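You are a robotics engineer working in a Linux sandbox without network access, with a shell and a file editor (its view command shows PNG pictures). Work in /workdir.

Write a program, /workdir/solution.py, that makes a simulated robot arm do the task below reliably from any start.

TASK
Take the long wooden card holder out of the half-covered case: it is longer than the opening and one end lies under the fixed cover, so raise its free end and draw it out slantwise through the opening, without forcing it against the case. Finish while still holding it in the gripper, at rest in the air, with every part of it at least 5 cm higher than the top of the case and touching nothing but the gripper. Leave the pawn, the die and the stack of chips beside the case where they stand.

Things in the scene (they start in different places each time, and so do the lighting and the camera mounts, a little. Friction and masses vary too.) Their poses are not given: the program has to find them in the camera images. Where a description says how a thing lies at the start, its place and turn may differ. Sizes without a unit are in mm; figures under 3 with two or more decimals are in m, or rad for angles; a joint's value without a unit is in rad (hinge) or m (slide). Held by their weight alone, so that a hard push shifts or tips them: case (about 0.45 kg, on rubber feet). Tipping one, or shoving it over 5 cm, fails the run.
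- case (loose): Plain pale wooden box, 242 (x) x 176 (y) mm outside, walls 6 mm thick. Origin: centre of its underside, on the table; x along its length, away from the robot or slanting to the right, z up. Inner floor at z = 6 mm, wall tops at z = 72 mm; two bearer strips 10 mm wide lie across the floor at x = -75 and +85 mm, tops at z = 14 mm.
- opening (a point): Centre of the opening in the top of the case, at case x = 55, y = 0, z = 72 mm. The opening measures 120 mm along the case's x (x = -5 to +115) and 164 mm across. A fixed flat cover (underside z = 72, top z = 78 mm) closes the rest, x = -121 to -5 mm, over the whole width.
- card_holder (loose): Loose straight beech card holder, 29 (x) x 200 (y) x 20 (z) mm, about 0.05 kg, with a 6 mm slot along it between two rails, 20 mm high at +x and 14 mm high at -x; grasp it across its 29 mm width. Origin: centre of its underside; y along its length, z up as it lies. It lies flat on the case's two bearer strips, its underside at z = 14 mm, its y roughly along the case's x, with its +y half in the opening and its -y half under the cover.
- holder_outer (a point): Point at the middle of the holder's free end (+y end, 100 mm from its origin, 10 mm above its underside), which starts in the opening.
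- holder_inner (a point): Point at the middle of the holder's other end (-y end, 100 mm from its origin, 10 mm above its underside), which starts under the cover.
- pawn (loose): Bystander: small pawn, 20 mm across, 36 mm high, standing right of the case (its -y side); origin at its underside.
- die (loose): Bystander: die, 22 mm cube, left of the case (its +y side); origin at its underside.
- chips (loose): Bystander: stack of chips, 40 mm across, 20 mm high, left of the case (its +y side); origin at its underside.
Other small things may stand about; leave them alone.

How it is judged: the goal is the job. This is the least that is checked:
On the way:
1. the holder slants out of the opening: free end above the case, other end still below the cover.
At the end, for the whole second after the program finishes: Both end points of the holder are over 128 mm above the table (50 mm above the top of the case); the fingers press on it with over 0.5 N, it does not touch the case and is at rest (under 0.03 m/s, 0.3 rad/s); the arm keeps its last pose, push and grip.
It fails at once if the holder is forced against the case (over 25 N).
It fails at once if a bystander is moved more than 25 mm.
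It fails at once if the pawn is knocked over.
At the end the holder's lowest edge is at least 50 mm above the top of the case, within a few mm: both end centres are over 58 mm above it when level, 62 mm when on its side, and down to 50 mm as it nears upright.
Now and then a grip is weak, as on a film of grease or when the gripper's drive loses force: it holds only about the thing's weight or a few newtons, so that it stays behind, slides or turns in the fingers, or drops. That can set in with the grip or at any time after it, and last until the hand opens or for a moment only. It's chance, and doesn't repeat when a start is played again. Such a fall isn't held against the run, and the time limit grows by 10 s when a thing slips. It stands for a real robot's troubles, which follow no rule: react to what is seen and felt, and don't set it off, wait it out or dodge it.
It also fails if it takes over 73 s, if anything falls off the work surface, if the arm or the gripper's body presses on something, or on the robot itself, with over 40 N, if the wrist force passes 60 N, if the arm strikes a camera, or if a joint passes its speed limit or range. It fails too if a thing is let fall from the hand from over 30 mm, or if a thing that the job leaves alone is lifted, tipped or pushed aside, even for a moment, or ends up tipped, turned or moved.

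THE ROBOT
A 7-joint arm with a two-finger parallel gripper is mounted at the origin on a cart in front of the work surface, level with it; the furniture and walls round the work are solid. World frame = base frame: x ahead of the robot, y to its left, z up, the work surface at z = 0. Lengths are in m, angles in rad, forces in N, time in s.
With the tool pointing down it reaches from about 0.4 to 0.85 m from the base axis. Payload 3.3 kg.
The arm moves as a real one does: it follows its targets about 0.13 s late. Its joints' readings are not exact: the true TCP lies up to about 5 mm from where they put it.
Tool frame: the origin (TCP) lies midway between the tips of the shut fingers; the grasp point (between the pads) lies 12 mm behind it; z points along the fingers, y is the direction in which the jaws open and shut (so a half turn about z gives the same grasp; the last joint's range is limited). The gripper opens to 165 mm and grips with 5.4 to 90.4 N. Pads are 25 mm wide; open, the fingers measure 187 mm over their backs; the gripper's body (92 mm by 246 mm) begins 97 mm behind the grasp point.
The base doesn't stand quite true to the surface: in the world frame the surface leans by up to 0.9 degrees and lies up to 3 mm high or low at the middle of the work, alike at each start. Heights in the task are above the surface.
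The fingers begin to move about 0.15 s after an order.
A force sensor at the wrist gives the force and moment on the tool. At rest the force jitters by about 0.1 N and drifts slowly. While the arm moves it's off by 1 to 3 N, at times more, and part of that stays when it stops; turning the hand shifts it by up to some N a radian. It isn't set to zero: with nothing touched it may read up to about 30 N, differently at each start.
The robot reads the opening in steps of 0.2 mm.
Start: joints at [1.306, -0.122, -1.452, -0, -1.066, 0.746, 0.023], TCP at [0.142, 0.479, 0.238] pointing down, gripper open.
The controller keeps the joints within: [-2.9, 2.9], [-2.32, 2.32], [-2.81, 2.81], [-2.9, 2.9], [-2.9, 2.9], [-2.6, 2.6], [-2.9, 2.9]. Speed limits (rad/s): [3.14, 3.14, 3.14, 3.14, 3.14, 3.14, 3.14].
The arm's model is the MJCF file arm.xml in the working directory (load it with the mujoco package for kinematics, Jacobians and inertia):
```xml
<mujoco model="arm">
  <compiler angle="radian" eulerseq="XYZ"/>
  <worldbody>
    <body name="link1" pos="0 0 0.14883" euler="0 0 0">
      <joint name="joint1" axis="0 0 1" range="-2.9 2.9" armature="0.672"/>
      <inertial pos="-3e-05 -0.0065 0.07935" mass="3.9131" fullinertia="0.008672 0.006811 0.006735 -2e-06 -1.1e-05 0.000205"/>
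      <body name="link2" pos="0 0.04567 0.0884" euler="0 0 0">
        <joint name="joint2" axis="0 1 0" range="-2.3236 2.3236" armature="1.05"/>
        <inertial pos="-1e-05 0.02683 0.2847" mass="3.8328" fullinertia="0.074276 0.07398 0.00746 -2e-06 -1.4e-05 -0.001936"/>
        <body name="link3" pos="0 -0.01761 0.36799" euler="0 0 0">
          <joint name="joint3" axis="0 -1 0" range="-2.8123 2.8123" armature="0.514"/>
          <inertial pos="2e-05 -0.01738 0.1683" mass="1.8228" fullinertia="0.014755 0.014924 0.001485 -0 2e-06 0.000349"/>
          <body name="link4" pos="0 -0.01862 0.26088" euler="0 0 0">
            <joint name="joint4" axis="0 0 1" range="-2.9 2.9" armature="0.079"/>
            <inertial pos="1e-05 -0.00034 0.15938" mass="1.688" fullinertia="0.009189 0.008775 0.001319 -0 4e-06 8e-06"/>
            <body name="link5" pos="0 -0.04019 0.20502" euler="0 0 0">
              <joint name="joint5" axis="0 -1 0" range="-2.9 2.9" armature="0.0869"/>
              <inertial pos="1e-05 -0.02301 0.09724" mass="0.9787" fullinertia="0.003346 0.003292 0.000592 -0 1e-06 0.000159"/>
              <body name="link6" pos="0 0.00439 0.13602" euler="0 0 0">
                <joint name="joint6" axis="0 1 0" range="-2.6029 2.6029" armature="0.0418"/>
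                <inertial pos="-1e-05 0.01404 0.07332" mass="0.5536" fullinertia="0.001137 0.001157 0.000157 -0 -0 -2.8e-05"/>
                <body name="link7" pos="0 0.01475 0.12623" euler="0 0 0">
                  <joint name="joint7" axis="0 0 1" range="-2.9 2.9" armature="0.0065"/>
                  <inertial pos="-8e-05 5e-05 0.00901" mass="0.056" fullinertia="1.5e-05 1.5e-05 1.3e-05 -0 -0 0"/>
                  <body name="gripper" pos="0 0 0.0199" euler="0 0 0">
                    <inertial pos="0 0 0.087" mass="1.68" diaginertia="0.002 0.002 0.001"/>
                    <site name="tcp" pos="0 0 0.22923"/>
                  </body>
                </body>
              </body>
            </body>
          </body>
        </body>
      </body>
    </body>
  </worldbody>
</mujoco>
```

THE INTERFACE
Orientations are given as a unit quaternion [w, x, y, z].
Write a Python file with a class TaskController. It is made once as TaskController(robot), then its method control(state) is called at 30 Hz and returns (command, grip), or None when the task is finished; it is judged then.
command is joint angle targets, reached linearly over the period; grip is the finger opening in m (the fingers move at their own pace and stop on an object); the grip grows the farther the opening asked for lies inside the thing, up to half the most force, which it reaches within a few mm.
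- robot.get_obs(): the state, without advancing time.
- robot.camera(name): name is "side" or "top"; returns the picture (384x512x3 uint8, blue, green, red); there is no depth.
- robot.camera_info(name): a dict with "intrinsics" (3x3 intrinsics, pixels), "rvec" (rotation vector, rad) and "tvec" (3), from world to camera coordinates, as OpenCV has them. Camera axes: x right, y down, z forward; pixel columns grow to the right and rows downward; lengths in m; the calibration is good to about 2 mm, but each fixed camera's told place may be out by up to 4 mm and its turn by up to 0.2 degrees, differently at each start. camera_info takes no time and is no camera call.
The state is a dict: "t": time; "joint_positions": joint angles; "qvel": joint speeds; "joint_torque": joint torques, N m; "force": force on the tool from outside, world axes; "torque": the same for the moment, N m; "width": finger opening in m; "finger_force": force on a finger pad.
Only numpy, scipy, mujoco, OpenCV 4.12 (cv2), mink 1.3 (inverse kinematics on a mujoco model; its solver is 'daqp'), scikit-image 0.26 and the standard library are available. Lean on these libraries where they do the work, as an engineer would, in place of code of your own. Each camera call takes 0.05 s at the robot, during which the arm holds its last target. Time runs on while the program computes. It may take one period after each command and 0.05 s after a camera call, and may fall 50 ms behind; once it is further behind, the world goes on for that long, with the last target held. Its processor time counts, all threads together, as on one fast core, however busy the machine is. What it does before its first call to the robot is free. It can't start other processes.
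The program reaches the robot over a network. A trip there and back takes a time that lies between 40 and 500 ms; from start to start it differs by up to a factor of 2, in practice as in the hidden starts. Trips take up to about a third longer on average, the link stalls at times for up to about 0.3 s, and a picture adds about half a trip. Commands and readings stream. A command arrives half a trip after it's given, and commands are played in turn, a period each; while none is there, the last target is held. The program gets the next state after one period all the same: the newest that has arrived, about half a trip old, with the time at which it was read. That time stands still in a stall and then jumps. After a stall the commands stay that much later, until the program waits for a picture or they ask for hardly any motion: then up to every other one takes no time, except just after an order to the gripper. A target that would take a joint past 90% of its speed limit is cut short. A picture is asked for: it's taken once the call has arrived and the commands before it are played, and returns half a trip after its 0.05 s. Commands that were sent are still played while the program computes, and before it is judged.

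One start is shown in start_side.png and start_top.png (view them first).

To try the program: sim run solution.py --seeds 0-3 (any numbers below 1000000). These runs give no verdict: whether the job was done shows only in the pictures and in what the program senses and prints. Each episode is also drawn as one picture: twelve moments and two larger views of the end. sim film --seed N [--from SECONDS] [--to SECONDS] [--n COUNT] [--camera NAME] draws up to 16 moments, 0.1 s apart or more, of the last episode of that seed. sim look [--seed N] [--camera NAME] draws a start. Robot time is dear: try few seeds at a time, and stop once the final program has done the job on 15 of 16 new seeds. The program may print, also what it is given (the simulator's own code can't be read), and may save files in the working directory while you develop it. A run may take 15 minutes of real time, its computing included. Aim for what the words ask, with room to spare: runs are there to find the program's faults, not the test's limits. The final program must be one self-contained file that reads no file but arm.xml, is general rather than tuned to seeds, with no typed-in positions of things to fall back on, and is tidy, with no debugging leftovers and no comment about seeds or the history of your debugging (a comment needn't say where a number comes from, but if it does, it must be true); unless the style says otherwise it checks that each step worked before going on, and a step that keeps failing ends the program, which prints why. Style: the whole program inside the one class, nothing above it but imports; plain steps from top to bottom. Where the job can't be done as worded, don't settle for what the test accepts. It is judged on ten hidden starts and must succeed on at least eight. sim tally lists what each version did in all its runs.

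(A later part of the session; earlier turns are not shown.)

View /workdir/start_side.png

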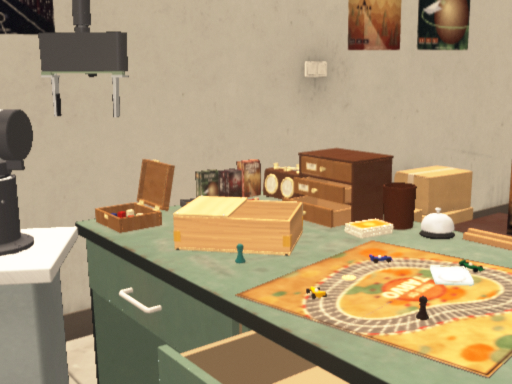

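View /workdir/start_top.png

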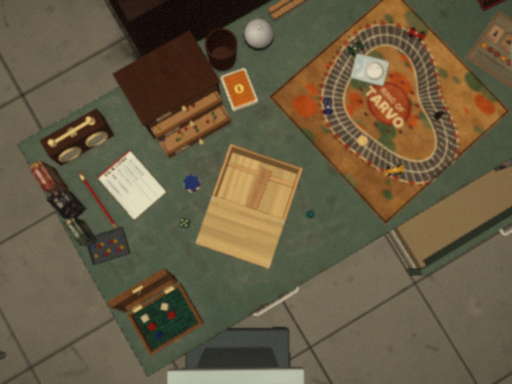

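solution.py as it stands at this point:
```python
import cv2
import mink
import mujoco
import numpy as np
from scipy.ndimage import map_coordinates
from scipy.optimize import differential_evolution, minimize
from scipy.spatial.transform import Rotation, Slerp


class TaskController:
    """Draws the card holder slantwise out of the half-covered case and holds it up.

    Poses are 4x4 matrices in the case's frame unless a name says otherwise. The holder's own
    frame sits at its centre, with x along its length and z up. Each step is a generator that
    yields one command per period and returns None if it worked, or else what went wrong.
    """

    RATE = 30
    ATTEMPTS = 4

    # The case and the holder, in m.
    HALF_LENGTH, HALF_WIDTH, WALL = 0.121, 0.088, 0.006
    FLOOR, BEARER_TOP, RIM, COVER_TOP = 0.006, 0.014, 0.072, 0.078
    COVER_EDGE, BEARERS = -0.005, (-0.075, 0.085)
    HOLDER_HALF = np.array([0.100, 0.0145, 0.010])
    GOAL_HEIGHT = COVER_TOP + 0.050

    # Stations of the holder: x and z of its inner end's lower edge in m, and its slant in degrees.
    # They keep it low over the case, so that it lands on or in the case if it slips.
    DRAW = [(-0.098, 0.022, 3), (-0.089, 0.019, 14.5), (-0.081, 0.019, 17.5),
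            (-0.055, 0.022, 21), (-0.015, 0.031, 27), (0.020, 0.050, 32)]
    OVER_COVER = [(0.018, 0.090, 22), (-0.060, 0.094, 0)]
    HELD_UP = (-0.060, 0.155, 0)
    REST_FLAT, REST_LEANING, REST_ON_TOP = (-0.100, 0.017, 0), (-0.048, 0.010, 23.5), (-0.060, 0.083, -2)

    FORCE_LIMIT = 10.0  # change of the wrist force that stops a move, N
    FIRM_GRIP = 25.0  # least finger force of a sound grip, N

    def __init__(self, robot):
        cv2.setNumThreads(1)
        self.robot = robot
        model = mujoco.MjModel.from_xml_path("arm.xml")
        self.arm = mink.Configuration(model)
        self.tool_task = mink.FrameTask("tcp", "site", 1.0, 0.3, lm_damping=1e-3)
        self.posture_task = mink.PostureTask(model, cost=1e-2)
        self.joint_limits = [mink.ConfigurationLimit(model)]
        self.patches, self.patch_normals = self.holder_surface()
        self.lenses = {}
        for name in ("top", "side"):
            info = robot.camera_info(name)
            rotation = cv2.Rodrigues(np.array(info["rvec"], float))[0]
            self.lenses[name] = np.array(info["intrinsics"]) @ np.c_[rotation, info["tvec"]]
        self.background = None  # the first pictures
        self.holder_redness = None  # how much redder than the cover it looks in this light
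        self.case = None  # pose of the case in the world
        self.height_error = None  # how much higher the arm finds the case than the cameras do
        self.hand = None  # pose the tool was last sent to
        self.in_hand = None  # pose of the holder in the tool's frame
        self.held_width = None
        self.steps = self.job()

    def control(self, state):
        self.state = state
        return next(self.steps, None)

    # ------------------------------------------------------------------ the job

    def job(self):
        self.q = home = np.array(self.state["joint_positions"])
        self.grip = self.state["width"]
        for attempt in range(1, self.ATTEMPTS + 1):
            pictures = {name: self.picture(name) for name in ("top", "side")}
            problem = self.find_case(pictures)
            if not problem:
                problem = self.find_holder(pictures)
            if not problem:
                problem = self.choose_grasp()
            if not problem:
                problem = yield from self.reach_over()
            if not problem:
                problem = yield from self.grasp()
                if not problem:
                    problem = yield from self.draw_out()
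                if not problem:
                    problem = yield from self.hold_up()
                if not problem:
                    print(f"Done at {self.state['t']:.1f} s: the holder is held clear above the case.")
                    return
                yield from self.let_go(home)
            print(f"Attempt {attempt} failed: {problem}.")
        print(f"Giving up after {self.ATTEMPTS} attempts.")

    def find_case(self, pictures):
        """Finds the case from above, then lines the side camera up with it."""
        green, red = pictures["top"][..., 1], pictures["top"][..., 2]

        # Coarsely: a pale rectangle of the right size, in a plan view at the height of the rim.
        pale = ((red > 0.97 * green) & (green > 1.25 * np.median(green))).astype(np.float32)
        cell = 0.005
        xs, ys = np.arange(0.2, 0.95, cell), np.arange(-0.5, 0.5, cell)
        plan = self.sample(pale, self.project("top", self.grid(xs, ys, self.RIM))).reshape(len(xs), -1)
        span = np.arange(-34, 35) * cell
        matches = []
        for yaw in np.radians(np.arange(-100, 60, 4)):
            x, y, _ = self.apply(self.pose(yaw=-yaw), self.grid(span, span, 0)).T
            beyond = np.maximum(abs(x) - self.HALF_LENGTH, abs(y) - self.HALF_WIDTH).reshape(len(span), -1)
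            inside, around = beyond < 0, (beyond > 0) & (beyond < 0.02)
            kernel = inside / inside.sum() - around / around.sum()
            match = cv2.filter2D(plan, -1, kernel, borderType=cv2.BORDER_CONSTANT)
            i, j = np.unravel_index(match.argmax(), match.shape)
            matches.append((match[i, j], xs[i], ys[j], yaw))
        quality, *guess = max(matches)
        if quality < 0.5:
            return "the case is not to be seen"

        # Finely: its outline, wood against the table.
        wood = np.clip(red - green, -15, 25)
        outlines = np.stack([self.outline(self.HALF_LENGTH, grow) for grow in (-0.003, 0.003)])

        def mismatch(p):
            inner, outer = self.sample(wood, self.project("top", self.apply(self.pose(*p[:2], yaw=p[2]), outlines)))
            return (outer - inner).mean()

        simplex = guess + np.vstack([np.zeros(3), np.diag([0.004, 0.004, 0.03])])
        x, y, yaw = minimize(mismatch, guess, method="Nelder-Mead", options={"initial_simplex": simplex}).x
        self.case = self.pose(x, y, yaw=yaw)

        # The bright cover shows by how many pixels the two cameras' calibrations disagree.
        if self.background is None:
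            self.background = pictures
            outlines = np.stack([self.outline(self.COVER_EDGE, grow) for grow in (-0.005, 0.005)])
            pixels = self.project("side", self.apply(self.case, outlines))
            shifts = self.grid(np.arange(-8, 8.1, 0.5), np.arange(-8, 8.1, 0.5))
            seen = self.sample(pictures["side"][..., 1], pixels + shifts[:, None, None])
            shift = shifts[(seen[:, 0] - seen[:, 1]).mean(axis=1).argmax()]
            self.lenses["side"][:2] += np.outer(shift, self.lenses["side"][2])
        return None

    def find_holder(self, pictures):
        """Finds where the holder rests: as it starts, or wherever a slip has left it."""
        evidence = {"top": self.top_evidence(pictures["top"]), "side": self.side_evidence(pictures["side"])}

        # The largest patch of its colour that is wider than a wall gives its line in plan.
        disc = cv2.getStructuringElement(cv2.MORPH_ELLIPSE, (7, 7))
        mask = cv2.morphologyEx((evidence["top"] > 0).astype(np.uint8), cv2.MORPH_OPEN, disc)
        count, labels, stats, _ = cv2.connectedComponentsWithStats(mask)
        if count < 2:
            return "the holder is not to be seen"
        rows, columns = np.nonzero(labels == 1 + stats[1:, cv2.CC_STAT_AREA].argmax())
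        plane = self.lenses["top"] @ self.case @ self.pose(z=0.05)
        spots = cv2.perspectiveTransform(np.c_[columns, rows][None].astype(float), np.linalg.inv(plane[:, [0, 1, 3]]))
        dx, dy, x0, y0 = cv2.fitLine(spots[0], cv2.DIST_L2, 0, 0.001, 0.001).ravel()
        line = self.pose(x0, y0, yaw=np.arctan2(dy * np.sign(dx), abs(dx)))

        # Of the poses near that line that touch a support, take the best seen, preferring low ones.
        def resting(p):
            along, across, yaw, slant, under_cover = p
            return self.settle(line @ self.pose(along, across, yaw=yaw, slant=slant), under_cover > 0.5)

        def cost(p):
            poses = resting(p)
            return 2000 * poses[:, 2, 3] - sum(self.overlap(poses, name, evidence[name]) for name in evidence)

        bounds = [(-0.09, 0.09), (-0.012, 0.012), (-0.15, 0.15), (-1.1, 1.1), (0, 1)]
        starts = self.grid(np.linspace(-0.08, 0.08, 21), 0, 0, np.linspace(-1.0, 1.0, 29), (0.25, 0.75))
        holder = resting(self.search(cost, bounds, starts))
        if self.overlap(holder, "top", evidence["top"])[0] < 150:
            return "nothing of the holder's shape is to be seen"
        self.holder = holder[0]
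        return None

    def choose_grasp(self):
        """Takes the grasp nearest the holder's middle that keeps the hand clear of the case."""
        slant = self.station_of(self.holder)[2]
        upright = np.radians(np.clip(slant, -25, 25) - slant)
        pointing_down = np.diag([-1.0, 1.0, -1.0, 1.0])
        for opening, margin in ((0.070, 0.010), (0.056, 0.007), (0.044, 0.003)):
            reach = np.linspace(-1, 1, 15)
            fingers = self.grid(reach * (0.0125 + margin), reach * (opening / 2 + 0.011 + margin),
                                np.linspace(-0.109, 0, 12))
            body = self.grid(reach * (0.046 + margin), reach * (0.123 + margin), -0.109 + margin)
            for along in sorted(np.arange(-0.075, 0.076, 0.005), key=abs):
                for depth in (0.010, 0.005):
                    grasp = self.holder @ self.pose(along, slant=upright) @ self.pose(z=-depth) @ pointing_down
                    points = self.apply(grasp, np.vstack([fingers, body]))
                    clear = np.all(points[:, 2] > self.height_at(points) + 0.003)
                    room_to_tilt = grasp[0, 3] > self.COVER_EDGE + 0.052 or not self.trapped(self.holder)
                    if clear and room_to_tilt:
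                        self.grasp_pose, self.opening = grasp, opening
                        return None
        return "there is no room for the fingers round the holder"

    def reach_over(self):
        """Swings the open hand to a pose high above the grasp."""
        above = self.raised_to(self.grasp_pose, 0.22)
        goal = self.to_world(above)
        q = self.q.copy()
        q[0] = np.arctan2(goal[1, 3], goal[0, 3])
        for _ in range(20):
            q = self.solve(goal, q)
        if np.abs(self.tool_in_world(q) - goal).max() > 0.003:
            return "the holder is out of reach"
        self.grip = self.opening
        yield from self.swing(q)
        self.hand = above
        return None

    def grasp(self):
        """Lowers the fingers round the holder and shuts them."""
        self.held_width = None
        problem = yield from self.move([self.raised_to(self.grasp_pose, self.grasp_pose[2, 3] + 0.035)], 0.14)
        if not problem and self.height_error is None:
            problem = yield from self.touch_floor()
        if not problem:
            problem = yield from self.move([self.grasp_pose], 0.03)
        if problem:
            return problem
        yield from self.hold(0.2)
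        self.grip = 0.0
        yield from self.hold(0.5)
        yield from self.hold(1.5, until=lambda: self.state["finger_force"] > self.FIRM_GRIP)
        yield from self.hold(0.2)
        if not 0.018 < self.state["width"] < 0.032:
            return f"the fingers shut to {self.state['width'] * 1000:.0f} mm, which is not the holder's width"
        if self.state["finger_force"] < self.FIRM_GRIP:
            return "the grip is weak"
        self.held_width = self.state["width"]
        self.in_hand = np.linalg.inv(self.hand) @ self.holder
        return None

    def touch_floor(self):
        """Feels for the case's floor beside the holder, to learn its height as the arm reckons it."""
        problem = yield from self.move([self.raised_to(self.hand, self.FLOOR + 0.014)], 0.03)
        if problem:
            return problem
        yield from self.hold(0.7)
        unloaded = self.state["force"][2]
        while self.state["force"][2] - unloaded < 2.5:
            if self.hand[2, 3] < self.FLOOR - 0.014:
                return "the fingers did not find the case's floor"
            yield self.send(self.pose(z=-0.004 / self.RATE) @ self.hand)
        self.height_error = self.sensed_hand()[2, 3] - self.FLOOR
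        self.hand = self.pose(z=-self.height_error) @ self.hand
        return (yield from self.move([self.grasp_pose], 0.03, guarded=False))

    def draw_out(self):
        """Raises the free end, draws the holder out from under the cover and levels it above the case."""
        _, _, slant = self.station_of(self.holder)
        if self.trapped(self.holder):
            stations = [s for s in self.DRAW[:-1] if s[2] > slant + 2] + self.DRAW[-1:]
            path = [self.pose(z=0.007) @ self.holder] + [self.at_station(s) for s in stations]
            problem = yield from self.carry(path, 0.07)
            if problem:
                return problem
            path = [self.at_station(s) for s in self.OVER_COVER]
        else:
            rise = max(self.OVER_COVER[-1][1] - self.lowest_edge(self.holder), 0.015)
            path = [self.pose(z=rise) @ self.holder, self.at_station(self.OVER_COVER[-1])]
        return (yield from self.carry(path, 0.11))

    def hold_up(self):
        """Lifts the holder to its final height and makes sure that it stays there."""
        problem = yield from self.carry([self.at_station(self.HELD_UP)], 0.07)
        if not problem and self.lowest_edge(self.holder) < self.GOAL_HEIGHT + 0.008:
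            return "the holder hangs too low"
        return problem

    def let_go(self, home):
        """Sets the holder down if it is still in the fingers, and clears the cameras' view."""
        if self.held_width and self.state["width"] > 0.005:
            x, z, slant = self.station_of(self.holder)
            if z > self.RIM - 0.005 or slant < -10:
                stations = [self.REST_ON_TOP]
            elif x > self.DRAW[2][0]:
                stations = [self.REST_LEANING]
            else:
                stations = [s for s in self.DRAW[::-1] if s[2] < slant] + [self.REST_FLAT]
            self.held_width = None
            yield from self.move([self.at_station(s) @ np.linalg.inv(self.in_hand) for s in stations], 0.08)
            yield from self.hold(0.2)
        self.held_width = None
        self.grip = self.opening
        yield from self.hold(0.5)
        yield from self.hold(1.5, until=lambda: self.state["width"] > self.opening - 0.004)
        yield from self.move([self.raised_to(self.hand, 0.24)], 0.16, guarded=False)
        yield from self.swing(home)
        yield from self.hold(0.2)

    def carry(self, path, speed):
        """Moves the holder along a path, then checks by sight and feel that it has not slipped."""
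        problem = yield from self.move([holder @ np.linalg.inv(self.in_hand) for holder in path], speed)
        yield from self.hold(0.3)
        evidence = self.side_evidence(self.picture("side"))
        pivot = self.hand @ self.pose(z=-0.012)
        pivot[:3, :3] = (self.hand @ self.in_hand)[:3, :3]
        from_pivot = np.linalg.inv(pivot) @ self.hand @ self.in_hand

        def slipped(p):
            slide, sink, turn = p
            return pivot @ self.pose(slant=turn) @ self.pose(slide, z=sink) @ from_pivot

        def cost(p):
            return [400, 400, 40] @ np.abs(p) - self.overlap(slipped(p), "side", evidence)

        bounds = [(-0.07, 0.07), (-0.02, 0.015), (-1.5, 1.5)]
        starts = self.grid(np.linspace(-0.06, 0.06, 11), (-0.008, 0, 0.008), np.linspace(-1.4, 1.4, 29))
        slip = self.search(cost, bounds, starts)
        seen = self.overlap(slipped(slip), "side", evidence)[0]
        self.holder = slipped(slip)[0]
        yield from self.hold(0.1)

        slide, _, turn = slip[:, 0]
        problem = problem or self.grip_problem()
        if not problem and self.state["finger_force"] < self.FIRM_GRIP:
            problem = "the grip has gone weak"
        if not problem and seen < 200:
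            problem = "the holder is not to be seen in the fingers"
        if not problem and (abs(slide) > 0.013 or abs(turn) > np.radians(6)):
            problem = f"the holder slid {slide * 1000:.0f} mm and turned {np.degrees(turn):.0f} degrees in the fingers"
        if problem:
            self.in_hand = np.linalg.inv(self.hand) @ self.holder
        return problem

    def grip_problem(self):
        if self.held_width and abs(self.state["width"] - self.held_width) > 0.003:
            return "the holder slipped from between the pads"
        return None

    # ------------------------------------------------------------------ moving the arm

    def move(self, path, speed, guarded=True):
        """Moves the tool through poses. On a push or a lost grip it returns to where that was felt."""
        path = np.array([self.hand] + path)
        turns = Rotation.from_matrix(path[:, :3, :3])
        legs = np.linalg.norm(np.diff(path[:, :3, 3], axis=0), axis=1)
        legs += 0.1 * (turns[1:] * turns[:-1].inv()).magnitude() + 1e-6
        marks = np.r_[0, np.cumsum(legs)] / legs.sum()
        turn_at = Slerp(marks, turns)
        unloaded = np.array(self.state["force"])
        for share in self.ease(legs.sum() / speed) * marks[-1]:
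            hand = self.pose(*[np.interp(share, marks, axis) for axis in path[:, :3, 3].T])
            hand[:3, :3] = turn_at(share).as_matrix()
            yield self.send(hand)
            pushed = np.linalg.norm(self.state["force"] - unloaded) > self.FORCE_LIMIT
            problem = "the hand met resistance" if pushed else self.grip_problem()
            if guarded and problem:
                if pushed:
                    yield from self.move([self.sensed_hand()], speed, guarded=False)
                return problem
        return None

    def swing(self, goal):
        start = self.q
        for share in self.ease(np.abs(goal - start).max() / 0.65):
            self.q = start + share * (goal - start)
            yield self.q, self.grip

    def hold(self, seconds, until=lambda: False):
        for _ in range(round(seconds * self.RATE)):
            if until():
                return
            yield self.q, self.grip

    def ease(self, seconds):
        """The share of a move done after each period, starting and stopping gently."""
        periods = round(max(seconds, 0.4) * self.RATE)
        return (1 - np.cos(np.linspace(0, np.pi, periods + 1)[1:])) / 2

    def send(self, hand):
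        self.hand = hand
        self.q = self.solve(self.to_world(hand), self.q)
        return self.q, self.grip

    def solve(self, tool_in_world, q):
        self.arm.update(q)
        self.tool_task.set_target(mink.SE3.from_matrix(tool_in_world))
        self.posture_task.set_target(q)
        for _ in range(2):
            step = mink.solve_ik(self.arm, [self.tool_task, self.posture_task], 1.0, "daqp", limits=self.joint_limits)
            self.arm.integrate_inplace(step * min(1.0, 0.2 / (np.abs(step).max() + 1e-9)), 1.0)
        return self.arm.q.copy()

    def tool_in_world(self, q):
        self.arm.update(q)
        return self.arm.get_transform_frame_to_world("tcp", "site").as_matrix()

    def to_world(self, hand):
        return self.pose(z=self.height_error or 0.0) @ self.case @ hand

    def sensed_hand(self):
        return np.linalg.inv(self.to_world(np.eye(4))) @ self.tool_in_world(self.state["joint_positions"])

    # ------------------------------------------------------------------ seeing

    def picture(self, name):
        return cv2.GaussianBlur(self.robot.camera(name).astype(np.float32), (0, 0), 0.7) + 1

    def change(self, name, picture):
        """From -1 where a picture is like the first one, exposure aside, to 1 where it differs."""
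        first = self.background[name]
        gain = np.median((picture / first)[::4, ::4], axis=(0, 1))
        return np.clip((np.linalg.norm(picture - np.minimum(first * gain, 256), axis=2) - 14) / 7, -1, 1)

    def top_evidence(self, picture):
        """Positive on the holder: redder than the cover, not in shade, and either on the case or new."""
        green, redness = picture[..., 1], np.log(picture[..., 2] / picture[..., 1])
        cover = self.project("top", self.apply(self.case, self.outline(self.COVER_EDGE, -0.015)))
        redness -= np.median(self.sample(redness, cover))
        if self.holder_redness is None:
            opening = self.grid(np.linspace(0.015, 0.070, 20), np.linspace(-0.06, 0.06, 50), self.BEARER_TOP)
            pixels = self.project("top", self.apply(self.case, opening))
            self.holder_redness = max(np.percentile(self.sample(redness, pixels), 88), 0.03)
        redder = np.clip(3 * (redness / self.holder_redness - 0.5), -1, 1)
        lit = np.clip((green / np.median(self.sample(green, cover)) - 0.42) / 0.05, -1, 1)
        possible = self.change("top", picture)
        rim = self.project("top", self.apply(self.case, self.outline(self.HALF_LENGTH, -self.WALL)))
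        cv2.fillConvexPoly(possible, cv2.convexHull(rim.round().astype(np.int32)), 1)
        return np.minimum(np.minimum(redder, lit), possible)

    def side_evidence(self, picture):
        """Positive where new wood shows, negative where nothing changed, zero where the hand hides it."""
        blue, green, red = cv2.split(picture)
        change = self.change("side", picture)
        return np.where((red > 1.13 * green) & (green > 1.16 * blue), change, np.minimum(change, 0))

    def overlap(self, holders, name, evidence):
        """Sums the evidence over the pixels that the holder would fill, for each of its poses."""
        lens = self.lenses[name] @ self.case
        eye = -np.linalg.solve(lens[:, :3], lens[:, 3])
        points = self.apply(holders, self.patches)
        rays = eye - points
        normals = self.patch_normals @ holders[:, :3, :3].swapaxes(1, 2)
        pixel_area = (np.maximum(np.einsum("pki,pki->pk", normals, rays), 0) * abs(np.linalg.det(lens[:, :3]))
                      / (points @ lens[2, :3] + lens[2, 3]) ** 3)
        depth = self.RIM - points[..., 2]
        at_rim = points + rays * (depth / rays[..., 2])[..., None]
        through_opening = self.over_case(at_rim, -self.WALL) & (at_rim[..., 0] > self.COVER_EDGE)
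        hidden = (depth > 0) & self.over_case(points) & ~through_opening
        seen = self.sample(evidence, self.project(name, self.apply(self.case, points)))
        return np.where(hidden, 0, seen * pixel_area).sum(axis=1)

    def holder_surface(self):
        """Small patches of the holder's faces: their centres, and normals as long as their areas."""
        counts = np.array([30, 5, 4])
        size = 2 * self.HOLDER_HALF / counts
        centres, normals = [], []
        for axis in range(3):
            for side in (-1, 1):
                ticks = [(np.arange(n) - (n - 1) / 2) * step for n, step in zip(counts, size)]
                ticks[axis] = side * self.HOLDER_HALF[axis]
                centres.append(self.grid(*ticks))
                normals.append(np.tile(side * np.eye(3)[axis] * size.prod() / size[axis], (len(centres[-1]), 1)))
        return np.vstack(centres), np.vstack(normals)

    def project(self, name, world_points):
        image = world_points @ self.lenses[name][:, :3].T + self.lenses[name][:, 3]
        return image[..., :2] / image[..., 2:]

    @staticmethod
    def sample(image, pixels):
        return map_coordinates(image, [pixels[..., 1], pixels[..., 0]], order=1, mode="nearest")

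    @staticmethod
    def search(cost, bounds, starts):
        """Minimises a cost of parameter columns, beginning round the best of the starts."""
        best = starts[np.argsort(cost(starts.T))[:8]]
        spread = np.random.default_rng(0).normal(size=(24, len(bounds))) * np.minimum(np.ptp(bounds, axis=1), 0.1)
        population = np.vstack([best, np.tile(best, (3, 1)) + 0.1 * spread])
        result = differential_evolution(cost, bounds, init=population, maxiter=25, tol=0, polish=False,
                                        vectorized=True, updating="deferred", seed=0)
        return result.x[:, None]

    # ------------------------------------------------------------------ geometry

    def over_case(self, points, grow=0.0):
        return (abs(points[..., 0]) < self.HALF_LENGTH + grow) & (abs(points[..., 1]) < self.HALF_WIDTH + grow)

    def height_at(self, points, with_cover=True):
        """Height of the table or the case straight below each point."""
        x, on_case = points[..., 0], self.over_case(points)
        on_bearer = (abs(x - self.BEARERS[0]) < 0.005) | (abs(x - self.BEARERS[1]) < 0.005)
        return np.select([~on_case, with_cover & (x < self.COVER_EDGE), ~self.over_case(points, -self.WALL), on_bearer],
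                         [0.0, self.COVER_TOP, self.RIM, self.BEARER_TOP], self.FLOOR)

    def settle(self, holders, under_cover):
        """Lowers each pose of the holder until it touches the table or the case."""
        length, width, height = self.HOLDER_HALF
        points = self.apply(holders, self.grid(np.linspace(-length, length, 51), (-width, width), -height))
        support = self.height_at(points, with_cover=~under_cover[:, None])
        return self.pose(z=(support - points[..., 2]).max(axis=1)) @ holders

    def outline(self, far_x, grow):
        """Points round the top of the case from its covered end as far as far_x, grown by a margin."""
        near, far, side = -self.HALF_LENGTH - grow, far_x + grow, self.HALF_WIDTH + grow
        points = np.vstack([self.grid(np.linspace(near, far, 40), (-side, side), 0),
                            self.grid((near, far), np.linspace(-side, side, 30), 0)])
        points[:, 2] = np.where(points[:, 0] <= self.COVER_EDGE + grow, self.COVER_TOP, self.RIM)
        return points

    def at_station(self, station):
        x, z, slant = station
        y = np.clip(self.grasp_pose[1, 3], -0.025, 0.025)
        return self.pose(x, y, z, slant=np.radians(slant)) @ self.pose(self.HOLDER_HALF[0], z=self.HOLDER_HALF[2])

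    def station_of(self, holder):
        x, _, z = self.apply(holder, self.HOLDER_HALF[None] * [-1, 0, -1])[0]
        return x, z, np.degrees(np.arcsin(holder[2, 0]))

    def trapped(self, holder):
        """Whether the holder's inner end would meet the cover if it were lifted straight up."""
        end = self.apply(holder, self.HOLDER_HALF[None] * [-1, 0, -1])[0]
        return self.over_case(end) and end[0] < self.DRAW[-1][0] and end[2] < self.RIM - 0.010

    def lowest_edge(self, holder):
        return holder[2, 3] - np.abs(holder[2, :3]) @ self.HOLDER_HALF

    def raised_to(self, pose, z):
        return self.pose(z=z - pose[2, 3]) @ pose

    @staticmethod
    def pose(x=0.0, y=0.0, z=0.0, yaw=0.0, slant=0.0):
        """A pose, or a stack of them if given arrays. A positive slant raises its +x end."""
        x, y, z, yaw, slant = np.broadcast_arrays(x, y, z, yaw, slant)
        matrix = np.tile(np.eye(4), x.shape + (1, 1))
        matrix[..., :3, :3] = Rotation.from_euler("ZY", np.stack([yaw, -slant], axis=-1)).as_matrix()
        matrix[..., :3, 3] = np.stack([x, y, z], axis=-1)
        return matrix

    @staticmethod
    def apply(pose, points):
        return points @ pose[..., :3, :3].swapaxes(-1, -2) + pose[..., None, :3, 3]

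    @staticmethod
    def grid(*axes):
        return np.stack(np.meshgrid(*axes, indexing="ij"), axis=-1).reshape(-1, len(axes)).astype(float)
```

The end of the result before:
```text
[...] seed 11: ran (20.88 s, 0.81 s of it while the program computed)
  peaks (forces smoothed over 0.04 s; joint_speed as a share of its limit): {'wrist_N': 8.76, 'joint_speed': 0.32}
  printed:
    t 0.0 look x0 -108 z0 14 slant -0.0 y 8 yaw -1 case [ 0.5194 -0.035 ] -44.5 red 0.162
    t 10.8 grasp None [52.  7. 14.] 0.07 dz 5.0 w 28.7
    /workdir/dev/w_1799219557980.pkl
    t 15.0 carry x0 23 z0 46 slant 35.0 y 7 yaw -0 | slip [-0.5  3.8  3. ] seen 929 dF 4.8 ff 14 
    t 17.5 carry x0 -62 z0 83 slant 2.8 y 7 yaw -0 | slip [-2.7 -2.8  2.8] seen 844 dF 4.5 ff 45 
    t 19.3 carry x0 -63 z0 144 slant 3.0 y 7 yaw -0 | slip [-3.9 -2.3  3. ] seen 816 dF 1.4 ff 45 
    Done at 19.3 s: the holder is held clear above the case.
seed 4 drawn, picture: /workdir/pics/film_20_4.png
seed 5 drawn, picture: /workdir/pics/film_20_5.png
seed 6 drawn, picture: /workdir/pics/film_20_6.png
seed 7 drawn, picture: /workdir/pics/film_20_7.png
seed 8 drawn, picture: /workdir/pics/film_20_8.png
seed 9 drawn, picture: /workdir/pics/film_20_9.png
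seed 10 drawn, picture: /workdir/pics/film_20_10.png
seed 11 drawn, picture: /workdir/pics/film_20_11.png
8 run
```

```bash
cd /workdir; sim film --seed 4 --from 22.5 --to 31.5 --n 16; python - <<'E'
import pickle,numpy as np
for f in('w_1799219520735','w_1799219557980'):
    d=pickle.load(open('dev/%s.pkl'%f,'rb'))
    L=d['log'];k=[i for i,l in enumerate(L) if l[0]['finger_force']>30][0]
    F0=L[k][0]['force']
    for l in L[k:k+200:4]: print('%.2f ff %.1f w %.1f'%(l[0]['t'],l[0]['finger_force'],l[0]['width']*1e3),(l[0]['force']-F0).round(1),(l[2][[0,2],3]*1e3).round())
E
```

```text
picture: /workdir/pics/part_0_4.png
21.48 ff 45.1 w 28.7 [0. 0. 0.] [49. 14.]
21.64 ff 45.1 w 28.7 [-0.  -0.3 -0.3] [49. 14.]
21.77 ff 45.1 w 28.7 [ 0.1 -0.1 -0.1] [49. 15.]
21.87 ff 45.1 w 28.7 [ 0.1 -0.1 -0. ] [49. 17.]
22.02 ff 45.1 w 28.7 [-0.  -0.1  0.1] [49. 21.]
22.18 ff 45.1 w 28.7 [ 0.1 -0.  -0. ] [50. 25.]
22.30 ff 45.1 w 28.7 [ 0.5 -0.3 -0.3] [52. 30.]
22.43 ff 45.1 w 28.7 [ 0.5  0.1 -1.4] [53. 35.]
22.57 ff 45.1 w 28.7 [ 0.9 -0.9 -0.6] [54. 41.]
22.71 ff 45.1 w 28.7 [ 0.9 -1.  -0.3] [55. 48.]
22.85 ff 45.1 w 28.7 [-0.8 -0.9 -1.1] [56. 56.]
22.97 ff 45.1 w 28.7 [ 0.8 -0.8 -1. ] [61. 63.]
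23.12 ff 45.1 w 28.7 [-0.4 -0.6 -1.3] [71. 69.]
23.24 ff 45.1 w 28.7 [ 0.2 -0.2 -0.5] [81. 74.]
23.32 ff 45.1 w 28.7 [ 0.3 -0.4 -1.1] [91. 80.]
23.51 ff 45.1 w 28.7 [-0.1 -0.4 -1. ] [101.  87.]
23.64 ff 45.1 w 28.7 [ 0.5 -0.2 -1.4] [110.  93.]
23.76 ff 45.1 w 28.7 [ 0.3 -0.5 -1.3] [118.  99.]
23.92 ff 45.1 w 28.7 [ 0.7 -1.3 -1.7] [125. 106.]
24.05 ff 45.1 w 28.7 [ 1.2  0.1 -0.8] [131. 112.]
24.15 ff 10.7 w 28.9 [ 0.8 -0.3 -1. ] [136. 118.]
24.25 ff 45.2 w 28.7 [ 1.  -0.2 -2.1] [140. 122.]
24.45 ff 45.2 w 28.7 [ 0.5 -0.3 -1.8] [144. 126.]
24.57 ff 45.2 w 28.7 [-0.1  0.2 -1.6] [146. 128.]
24.68 ff 45.2 w 28.7 [ 0.5  0.3 -1.5] [147. 129.]
24.83 ff 45.2 w 28.7 [ 0.3 -0.8 -1.4] [147. 129.]
24.98 ff 45.2 w 28.7 [ 0.2 -0.8 -1.2] [147. 129.]
25.12 ff 45.2 w 28.7 [ 0.8 -0.4 -1.5] [147. 129.]
25.83 ff 45.2 w 28.7 [ 0.3 -0.4 -1.5] [147. 130.]
25.91 ff 45.2 w 28.7 [ 0.3 -0.4 -1.4] [149. 133.]
26.09 ff 45.2 w 28.7 [ 0.4 -0.4 -1.4] [152. 138.]
26.23 ff 45.2 w 28.7 [-0.1 -0.5 -1.4] [157. 146.]
26.35 ff 45.2 w 28.7 [-0.5  0.1 -2.1] [146. 137.]
26.48 ff 45.2 w 28.7 [-0.9  0.9 -1.9] [134. 128.]
26.61 ff 45.2 w 28.7 [ 0.1 -0.1 -1.1] [121. 118.]
26.71 ff 45.2 w 28.7 [ 3.2 -0.4  1.2] [110. 110.]
26.88 ff 45.2 w 28.7 [ 0.1  0.8 -0.2] [101. 102.]
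27.02 ff 45.2 w 28.7 [ 0.4 -0.4 -0.7] [94. 97.]
27.16 ff 45.2 w 28.7 [ 2.7  0.2 -0.2] [90. 94.]
27.29 ff 45.2 w 28.7 [ 2.3 -0.5 -0.3] [90. 94.]
27.42 ff 45.2 w 28.7 [ 2.1 -0.7 -1.3] [90. 94.]
27.55 ff 45.2 w 28.7 [ 2.2 -1.  -0.2] [90. 94.]
28.32 ff 45.2 w 28.7 [ 2.3 -1.5 -1.1] [90. 93.]
28.43 ff 45.2 w 28.7 [ 2.3 -1.4 -0.7] [90. 88.]
28.58 ff 45.2 w 28.7 [ 2.2 -1.5 -0.9] [90. 83.]
28.70 ff 45.2 w 28.7 [ 2.  -1.6 -0.7] [90. 82.]
28.85 ff 45.2 w 28.7 [ 2.2 -0.9 -0.3] [90. 82.]
28.98 ff 45.2 w 28.7 [ 1.1  0.2 -0.9] [90. 82.]
29.12 ff 45.2 w 28.7 [ 1.  -0.3 -1.2] [90. 82.]
29.21 ff 45.2 w 28.7 [ 0.7 -0.4 -0.7] [90. 82.]
10.67 ff 43.8 w 29.3 [0. 0. 0.] [52. 14.]
10.75 ff 43.8 w 29.3 [ 0.3  0.6 -0.3] [52. 14.]
10.94 ff 14.1 w 28.9 [-0.2  0.4 -0.5] [52. 15.]
11.07 ff 13.9 w 28.9 [-0.   0.4 -0.4] [52. 17.]
11.19 ff 13.9 w 28.9 [ 0.   0.4 -0.5] [52. 21.]
11.33 ff 13.9 w 28.9 [ 0.1  0.5 -0.9] [55. 24.]
11.47 ff 13.9 w 28.9 [ 0.1  0.7 -1.5] [59. 28.]
11.59 ff 13.9 w 28.9 [-0.4  0.9 -1.4] [62. 33.]
11.71 ff 45.2 w 28.7 [ 0.3  0.4 -1.7] [63. 39.]
11.87 ff 45.2 w 28.7 [-0.5  0.7 -0.8] [64. 46.]
11.95 ff 45.2 w 28.7 [ 0.2  0.3 -1.3] [65. 54.]
12.12 ff 45.2 w 28.7 [ 0.4  1.  -0.9] [68. 61.]
12.25 ff 45.2 w 28.7 [ 0.   0.8 -1.5] [74. 68.]
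12.39 ff 45.2 w 28.7 [-0.1  0.5 -1.2] [85. 74.]
12.54 ff 45.2 w 28.7 [-0.9  0.5 -0.7] [95. 80.]
12.67 ff 45.2 w 28.7 [-2.   3.9 -2.3] [104.  87.]
12.79 ff 45.2 w 28.7 [ 0.1  1.1 -1.7] [113.  93.]
12.94 ff 45.2 w 28.7 [-0.7  0.8 -1.6] [122. 100.]
13.05 ff 45.2 w 28.7 [ 0.1  0.3 -2. ] [130. 106.]
13.11 ff 45.2 w 28.7 [-1.2  0.6 -0.9] [136. 113.]
13.30 ff 45.2 w 28.7 [-0.7  0.8 -1.4] [142. 119.]
13.42 ff 45.2 w 28.7 [-0.1  1.5 -2. ] [146. 124.]
13.59 ff 45.2 w 28.7 [-1.1  0.9 -1.4] [150. 129.]
13.73 ff 45.2 w 28.7 [-0.6  1.3 -1.7] [153. 132.]
13.86 ff 45.2 w 28.7 [-0.2  1.4 -2.1] [155. 134.]
13.99 ff 45.2 w 28.7 [-0.2  1.1 -1.4] [156. 135.]
14.12 ff 45.2 w 28.7 [-0.7  1.2 -1.9] [156. 135.]
14.22 ff 45.2 w 28.7 [-0.6  1.5 -1.9] [156. 135.]
14.95 ff 45.2 w 28.7 [-0.6  1.1 -1.4] [156. 135.]
15.07 ff 45.2 w 28.7 [-0.6  1.  -1.3] [156. 136.]
15.11 ff 45.2 w 28.7 [-0.5  1.1 -1.4] [159. 139.]
15.38 ff 45.2 w 28.7 [-0.4  1.2 -1.6] [163. 145.]
15.51 ff 45.2 w 28.7 [-1.4  0.9 -2.7] [163. 147.]
15.62 ff 45.2 w 28.7 [-0.3  1.2 -1.7] [152. 138.]
15.78 ff 45.2 w 28.7 [-1.   0.7 -1.5] [140. 127.]
15.88 ff 45.2 w 28.7 [-1.4  0.7 -1.1] [128. 117.]
16.04 ff 45.2 w 28.7 [ 0.5  1.3 -0.6] [117. 108.]
16.17 ff 45.2 w 28.7 [ 0.2  0.9 -1.3] [109. 101.]
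16.31 ff 45.2 w 28.7 [ 0.1  0.3 -0.7] [103.  96.]
16.43 ff 45.2 w 28.7 [-1.3  1.  -0.6] [100.  94.]
16.56 ff 45.2 w 28.7 [ 0.2  0.5 -1.4] [100.  94.]
16.71 ff 45.2 w 28.7 [-1.2  1.1 -0.7] [100.  94.]
17.46 ff 45.2 w 28.7 [-0.2  0.1 -1.7] [100.  94.]
17.57 ff 45.2 w 28.7 [ 0.1  0.4 -1.7] [100.  96.]
17.72 ff 45.2 w 28.7 [ 0.3  0.4 -1.7] [100. 104.]
17.84 ff 45.2 w 28.7 [ 0.3  0.2 -1.8] [100. 117.]
17.97 ff 45.2 w 28.7 [-0.1  0.4 -1.9] [100. 132.]
18.12 ff 45.2 w 28.7 [-0.7  0.2 -2.3] [100. 145.]
18.26 ff 45.2 w 28.7 [ 0.3  1.1 -2.2] [100. 153.]
18.40 ff 45.2 w 28.7 [-0.2  0.2 -1.1] [100. 155.]
```

View /workdir/pics/part_0_4.png

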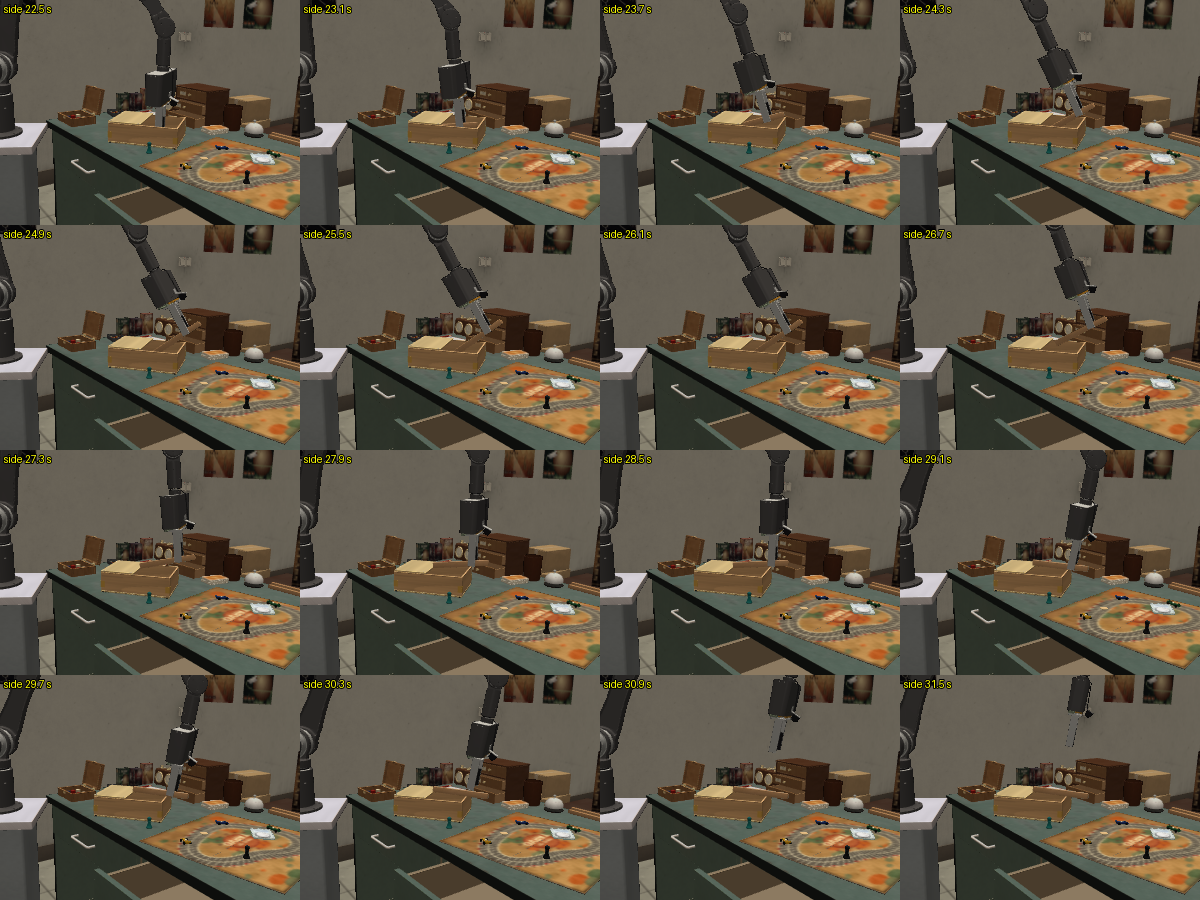

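```bash
cd /workdir; python - <<'E'
import re
s=open('solution.py').read()
def rep(a,b):
    global s
    assert s.count(a)==1,a
    s=s.replace(a,b)
def between(a,b,new):
    global s
    i=s.index(a);j=s.index(b,i);s=s[:i]+new+s[j:]
between("    # They keep it low","    FORCE_LIMIT",'''    DRAW = [(-0.098, 0.022, 3), (-0.089, 0.019, 14.5), (-0.081, 0.019, 17.5),
            (-0.055, 0.022, 21), (-0.015, 0.030, 28), (0.024, 0.046, 38)]
    CLEAR_HEIGHT = 0.105  # reached before it moves back, so that a drooping end misses the cover
    HELD_UP = (-0.060, 0.155, 0)  # over the case, where it would land on the cover and the far wall
    REST_FLAT, REST_LEANING, REST_ON_TOP = (-0.100, 0.017, 0), (-0.048, 0.010, 23.5), (-0.060, 0.083, -2)
    REST_STEEP = (0.022, 0.008, 36)

    HAND_TILT = (-35, 42)  # range of the hand's slant, degrees
''')
between("                if not problem:\n                    problem = yield from self.draw_out()","                if not problem:\n                    print",'''                if not problem:
                    problem = yield from self.take_out()
                    if problem and self.held_width and not self.grip_problem():
                        print(f"Going on from where the holder is now: {problem}.")
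                        problem = yield from self.take_out()
''')
between("    def draw_out(self):","        self.held_width = None\n        self.grip = self.opening",'''    def take_out(self):
        """Draws the holder slantwise out of the opening, if it is down in the case, and holds it up."""
        if self.down_in_case(self.holder):
            x, _, slant = self.station_of(self.holder)
            ahead = [s for s in self.DRAW[:-1] if s[2] > slant + 2 and s[0] > x - 0.020] + self.DRAW[-1:]
            path = [self.pose(z=0.007) @ self.holder] + [self.at_station(s) for s in ahead]
            problem = yield from self.carry(path, 0.07)
            if problem:
                return problem

        rise = max(self.CLEAR_HEIGHT - self.lowest_edge(self.holder), 0.0)
        problem = yield from self.carry([self.pose(z=rise) @ self.holder, self.at_station(self.HELD_UP)], 0.11)
        if not problem and self.lowest_edge(self.holder) < self.GOAL_HEIGHT + 0.010:
            return "the holder hangs too low"
        return problem

    def let_go(self, home):
        """Sets the holder down if it is still in the fingers, and clears the cameras' view."""
        if self.held_width and self.state["width"] > 0.005:
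            x, z, slant = self.station_of(self.holder)
            if self.slant_in_hand() + self.HAND_TILT[0] > self.REST_LEANING[2]:
                stations = [(*self.REST_STEEP[:2], slant), self.REST_STEEP]
            elif slant < -10 or (z > self.RIM and x < self.COVER_EDGE - 0.005):
                stations = [self.REST_ON_TOP]
            elif z > self.DRAW[-1][1]:
                stations = [self.DRAW[-1], self.REST_LEANING]
            elif x > self.DRAW[2][0]:
                stations = [self.REST_LEANING]
            else:
                stations = [s for s in self.DRAW[::-1] if s[2] < slant] + [self.REST_FLAT]
            self.held_width = None
            yield from self.move([self.at_station(s) @ np.linalg.inv(self.in_hand) for s in stations], 0.08)
            yield from self.hold(0.2)
''')
between("        self.holder = slipped(slip)[0]","    # ------------------------------------------------------------------ moving",'''        self.holder = slipped(slip)[0]
        self.in_hand = np.linalg.inv(self.hand) @ self.holder
        yield from self.hold(0.1)

        slide, _, turn = slip[:, 0]
        problem = problem or self.grip_problem()
        if not problem and seen < 200:
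            return "the holder is not to be seen in the fingers"
        if not problem and (abs(slide) > 0.012 or abs(turn) > np.radians(6)):
            return f"the holder slid {slide * 1000:.0f} mm and turned {np.degrees(turn):.0f} degrees in the fingers"
        return problem

    def holder_lost(self):
        return self.held_width is not None and abs(self.state["width"] - self.held_width) > 0.003

    def grip_problem(self):
        if self.holder_lost():
            return "the holder slipped from between the pads"
        if self.state["finger_force"] < self.FIRM_GRIP:
            return "the grip is weak"
        return None

''')
rep('''            pushed = np.linalg.norm(self.state["force"] - unloaded) > self.FORCE_LIMIT
            problem = "the hand met resistance" if pushed else self.grip_problem()
            if guarded and problem:
                if pushed:
                    yield from self.move([self.sensed_hand()], speed, guarded=False)
                return problem
''','''            if guarded and self.holder_lost():
                return self.grip_problem()
            if guarded and np.linalg.norm(self.state["force"] - unloaded) > self.FORCE_LIMIT:
                yield from self.move([self.sensed_hand()], speed, guarded=False)
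                return "the hand met resistance"
''')
rep("On a push or a lost grip it returns to where that was felt.","It stops if the holder is lost, and backs off if it meets a push.")
rep('''        return (yield from self.move([self.grasp_pose], 0.03, guarded=False))
''','''        yield from self.move([self.grasp_pose], 0.03, guarded=False)
        yield from self.hold(1.5, until=lambda: self.sensed_hand()[2, 3] > self.FLOOR + 0.004)
        return None
''')
rep('''        if not problem and self.height_error is None:
            problem = yield from self.touch_floor()
        if not problem:
            problem''','''        if not problem and self.height_error is None:
            problem = yield from self.touch_floor()
        elif not problem:
            problem''')
rep('''        if self.state["finger_force"] < self.FIRM_GRIP:
            return "the grip is weak"
        self.held_width = self.state["width"]
''','''        if self.grip_problem():
            return self.grip_problem()
        self.held_width = self.state["width"]
''')
rep('''        x, z, slant = station
''','''        """The holder's pose at a station, with the nearest slant that the hand can give it."""
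        x, z, slant = station
        slant = np.clip(slant, *self.slant_in_hand() + np.array(self.HAND_TILT))
''')
between("    def trapped(","    def lowest_edge",'''    def slant_in_hand(self):
        """The holder's slant in degrees if the hand pointed straight down."""
        return np.degrees(np.arctan2(-self.in_hand[2, 0], -self.in_hand[0, 0]))

    def down_in_case(self, holder):
        end = self.apply(holder, self.HOLDER_HALF[None] * [-1, 0, -1])[0]
        return self.over_case(end) and end[2] < self.RIM - 0.010

''')
rep("not self.trapped(self.holder)","not self.down_in_case(self.holder)")
open('solution.py','w').write(s)
E
cat solution.py dev/wrap.py > dev/logged.py; sim run dev/logged.py --seeds 12-19 | grep -v drawn
```

```text
seed 12: ran (19.29 s, 0.63 s of it while the program computed)
  peaks (forces smoothed over 0.04 s; joint_speed as a share of its limit): {'wrist_N': 8.24, 'joint_speed': 0.32}
  printed:
    t 0.0 look x0 -106 z0 14 slant -0.0 y 0 yaw -3 case [ 0.554  -0.0339] -0.1 red 0.152
    t 10.7 grasp None [49. -2. 14.] 0.07 dz 5.4 w 28.9
    /workdir/dev/w_1799219691389.pkl
    t 15.0 carry x0 28 z0 47 slant 39.0 y -2 yaw -0 | slip [3.6 0.8 1. ] seen 868 dF 1.6 ff 45 
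    t 17.7 carry x0 -60 z0 156 slant -0.4 y -2 yaw -0 | slip [-0.2  0.2 -0.4] seen 883 dF 1.8 ff 45 
    Done at 17.7 s: the holder is held clear above the case.
seed 13: ran (19.76 s, 0.67 s of it while the program computed)
  peaks (forces smoothed over 0.04 s; joint_speed as a share of its limit): {'wrist_N': 8.84, 'joint_speed': 0.32}
  printed:
    t 0.0 look x0 -101 z0 14 slant 0.0 y 10 yaw 3 case [ 0.5415 -0.0851] -9.7 red 0.076
    t 11.0 grasp None [49. 12. 14.] 0.07 dz 5.7 w 28.7
    /workdir/dev/w_1799219690314.pkl
    t 15.3 carry x0 29 z0 41 slant 38.6 y 12 yaw 0 | slip [ 1.3 -5.3  0.6] seen 905 dF 1.8 ff 45 
    t 18.1 carry x0 -57 z0 160 slant -0.4 y 12 yaw 0 | slip [ 2.7  4.4 -0.4] seen 981 dF 2.4 ff 45 
    Done at 18.1 s: the holder is held clear above the case.
seed 14: ran (19.23 s, 0.68 s of it while the program computed)
  peaks (forces smoothed over 0.04 s; joint_speed as a share of its limit): {'wrist_N': 8.78, 'joint_speed': 0.32}
  printed:
    t 0.0 look x0 -99 z0 14 slant 0.0 y 1 yaw 2 case [ 0.5284 -0.0496] -3.8 red 0.178
    t 10.8 grasp None [51.  3. 14.] 0.07 dz 5.3 w 28.9
    /workdir/dev/w_1799219691205.pkl
    t 15.0 carry x0 28 z0 48 slant 39.0 y 3 yaw -0 | slip [4.  1.2 1. ] seen 864 dF 2.3 ff 45 
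    t 17.7 carry x0 -59 z0 155 slant -0.3 y 3 yaw -0 | slip [ 0.7 -0.7 -0.3] seen 992 dF 2.2 ff 45 
    Done at 17.7 s: the holder is held clear above the case.
seed 15: ran (20.45 s, 0.57 s of it while the program computed)
  peaks (forces smoothed over 0.04 s; joint_speed as a share of its limit): {'wrist_N': 12.97, 'joint_speed': 0.32}
  printed:
    t 0.0 look x0 -101 z0 14 slant -0.0 y 11 yaw 2 case [ 0.5243 -0.0492] -8.1 red 0.090
    /workdir/dev/w_1799219690113.pkl
    t 11.5 grasp None [49. 13. 14.] 0.07 dz 5.1 w 28.7
    t 15.9 carry x0 29 z0 46 slant 39.2 y 13 yaw 0 | slip [4.  0.3 1.2] seen 858 dF 1.5 ff 45 
    t 18.8 carry x0 -60 z0 157 slant -0.9 y 13 yaw 0 | slip [-0.1 -0.3 -0.9] seen 940 dF 2.2 ff 45 
    Done at 18.8 s: the holder is held clear above the case.
seed 16: ran (19.92 s, 0.64 s of it while the program computed)
  peaks (forces smoothed over 0.04 s; joint_speed as a share of its limit): {'wrist_N': 10.26, 'joint_speed': 0.32}
  printed:
    t 0.0 look x0 -99 z0 14 slant 0.0 y -12 yaw 2 case [ 0.5618 -0.067 ] -28.9 red 0.146
    t 11.2 grasp None [ 51. -10.  14.] 0.07 dz 5.7 w 28.9
    /workdir/dev/w_1799219708545.pkl
    t 15.5 carry x0 26 z0 47 slant 39.6 y -10 yaw 0 | slip [1.9 4.4 1.6] seen 823 dF 2.5 ff 45 
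    t 18.3 carry x0 -65 z0 151 slant -0.3 y -10 yaw 0 | slip [-4.9 -4.8 -0.3] seen 946 dF 3.8 ff 45 
    Done at 18.3 s: the holder is held clear above the case.
seed 17: ran (32.66 s, 1.12 s of it while the program computed)
  peaks (forces smoothed over 0.04 s; joint_speed as a share of its limit): {'wrist_N': 8.99, 'joint_speed': 0.32}
  printed:
    t 0.0 look x0 -103 z0 14 slant -0.0 y -3 yaw 1 case [ 0.5193 -0.0543] -28.0 red 0.125
    t 10.9 grasp None [47. -2. 14.] 0.07 dz 5.2 w 28.7
    /workdir/dev/w_1799219709016.pkl
    t 12.8 carry x0 3 z0 194 slant -75.9 y -2 yaw -0 | slip [  3.3  -1.7 -84.6] seen 133 dF 2.4 ff 0 the holder slipped from between the pads
    Attempt 1 failed: the holder slipped from between the pads.
    t 17.2 look x0 -102 z0 14 slant 0.0 y 5 yaw -0 case [ 0.5192 -0.0543] -27.9 red 0.125
    t 24.1 grasp None [48.  5. 14.] 0.07 dz 5.2 w 28.7
    t 28.3 carry x0 21 z0 48 slant 37.7 y 5 yaw -0 | slip [-1.2  2.1 -0.3] seen 842 dF 2.8 ff 45 
    t 31.1 carry x0 -61 z0 150 slant 0.8 y 5 yaw -0 | slip [-1.6 -2.6  0.8] seen 955 dF 3.5 ff 45 
    Done at 31.1 s: the holder is held clear above the case.
seed 18: ran (31.0 s, 1.1 s of it while the program computed)
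  peaks (forces smoothed over 0.04 s; joint_speed as a share of its limit): {'wrist_N': 9.36, 'joint_speed': 0.33}
  printed:
    t 0.0 look x0 -95 z0 14 slant -0.0 y 2 yaw 0 case [0.5359 0.0116] -41.9 red 0.115
    t 11.2 grasp the grip is weak [50.  2. 14.] 0.07 dz 4.7 w 28.9
    /workdir/dev/w_1799219709321.pkl
    Attempt 1 failed: the grip is weak.
    t 15.5 look x0 -95 z0 14 slant 0.0 y 3 yaw 0 case [0.536  0.0116] -41.8 red 0.115
    t 22.3 grasp None [50.  3. 14.] 0.07 dz 4.7 w 28.7
    t 26.5 carry x0 29 z0 49 slant 39.7 y 3 yaw 0 | slip [5.4 4.  1.8] seen 825 dF 3.6 ff 45 
    t 29.4 carry x0 -63 z0 155 slant -1.6 y 3 yaw 0 | slip [-2.3 -4.2 -1.6] seen 803 dF 2.5 ff 45 
    Done at 29.4 s: the holder is held clear above the case.
seed 19: ran (30.81 s, 0.81 s of it while the program computed)
  peaks (forces smoothed over 0.04 s; joint_speed as a share of its limit): {'wrist_N': 8.8, 'joint_speed': 0.33}
  printed:
    t 0.0 look x0 -101 z0 14 slant -0.0 y 10 yaw 2 case [ 0.5707 -0.0294] -19.5 red 0.154
    t 10.8 grasp the grip is weak [49. 11. 14.] 0.07 dz 5.3 w 28.9
    /workdir/dev/w_1799219709425.pkl
    Attempt 1 failed: the grip is weak.
    t 15.1 look x0 -106 z0 14 slant 0.0 y 14 yaw 2 case [ 0.5708 -0.0294] -19.5 red 0.154
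    t 21.9 grasp None [49. 16. 14.] 0.07 dz 5.3 w 28.9
    t 26.4 carry x0 31 z0 48 slant 39.2 y 16 yaw -0 | slip [6.5 0.5 1.2] seen 789 dF 2.1 ff 45 
    t 29.2 carry x0 -64 z0 156 slant -0.4 y 16 yaw -0 | slip [-3.4 -0.  -0.4] seen 923 dF 1.8 ff 45 
    Done at 29.2 s: the holder is held clear above the case.
8 run
```

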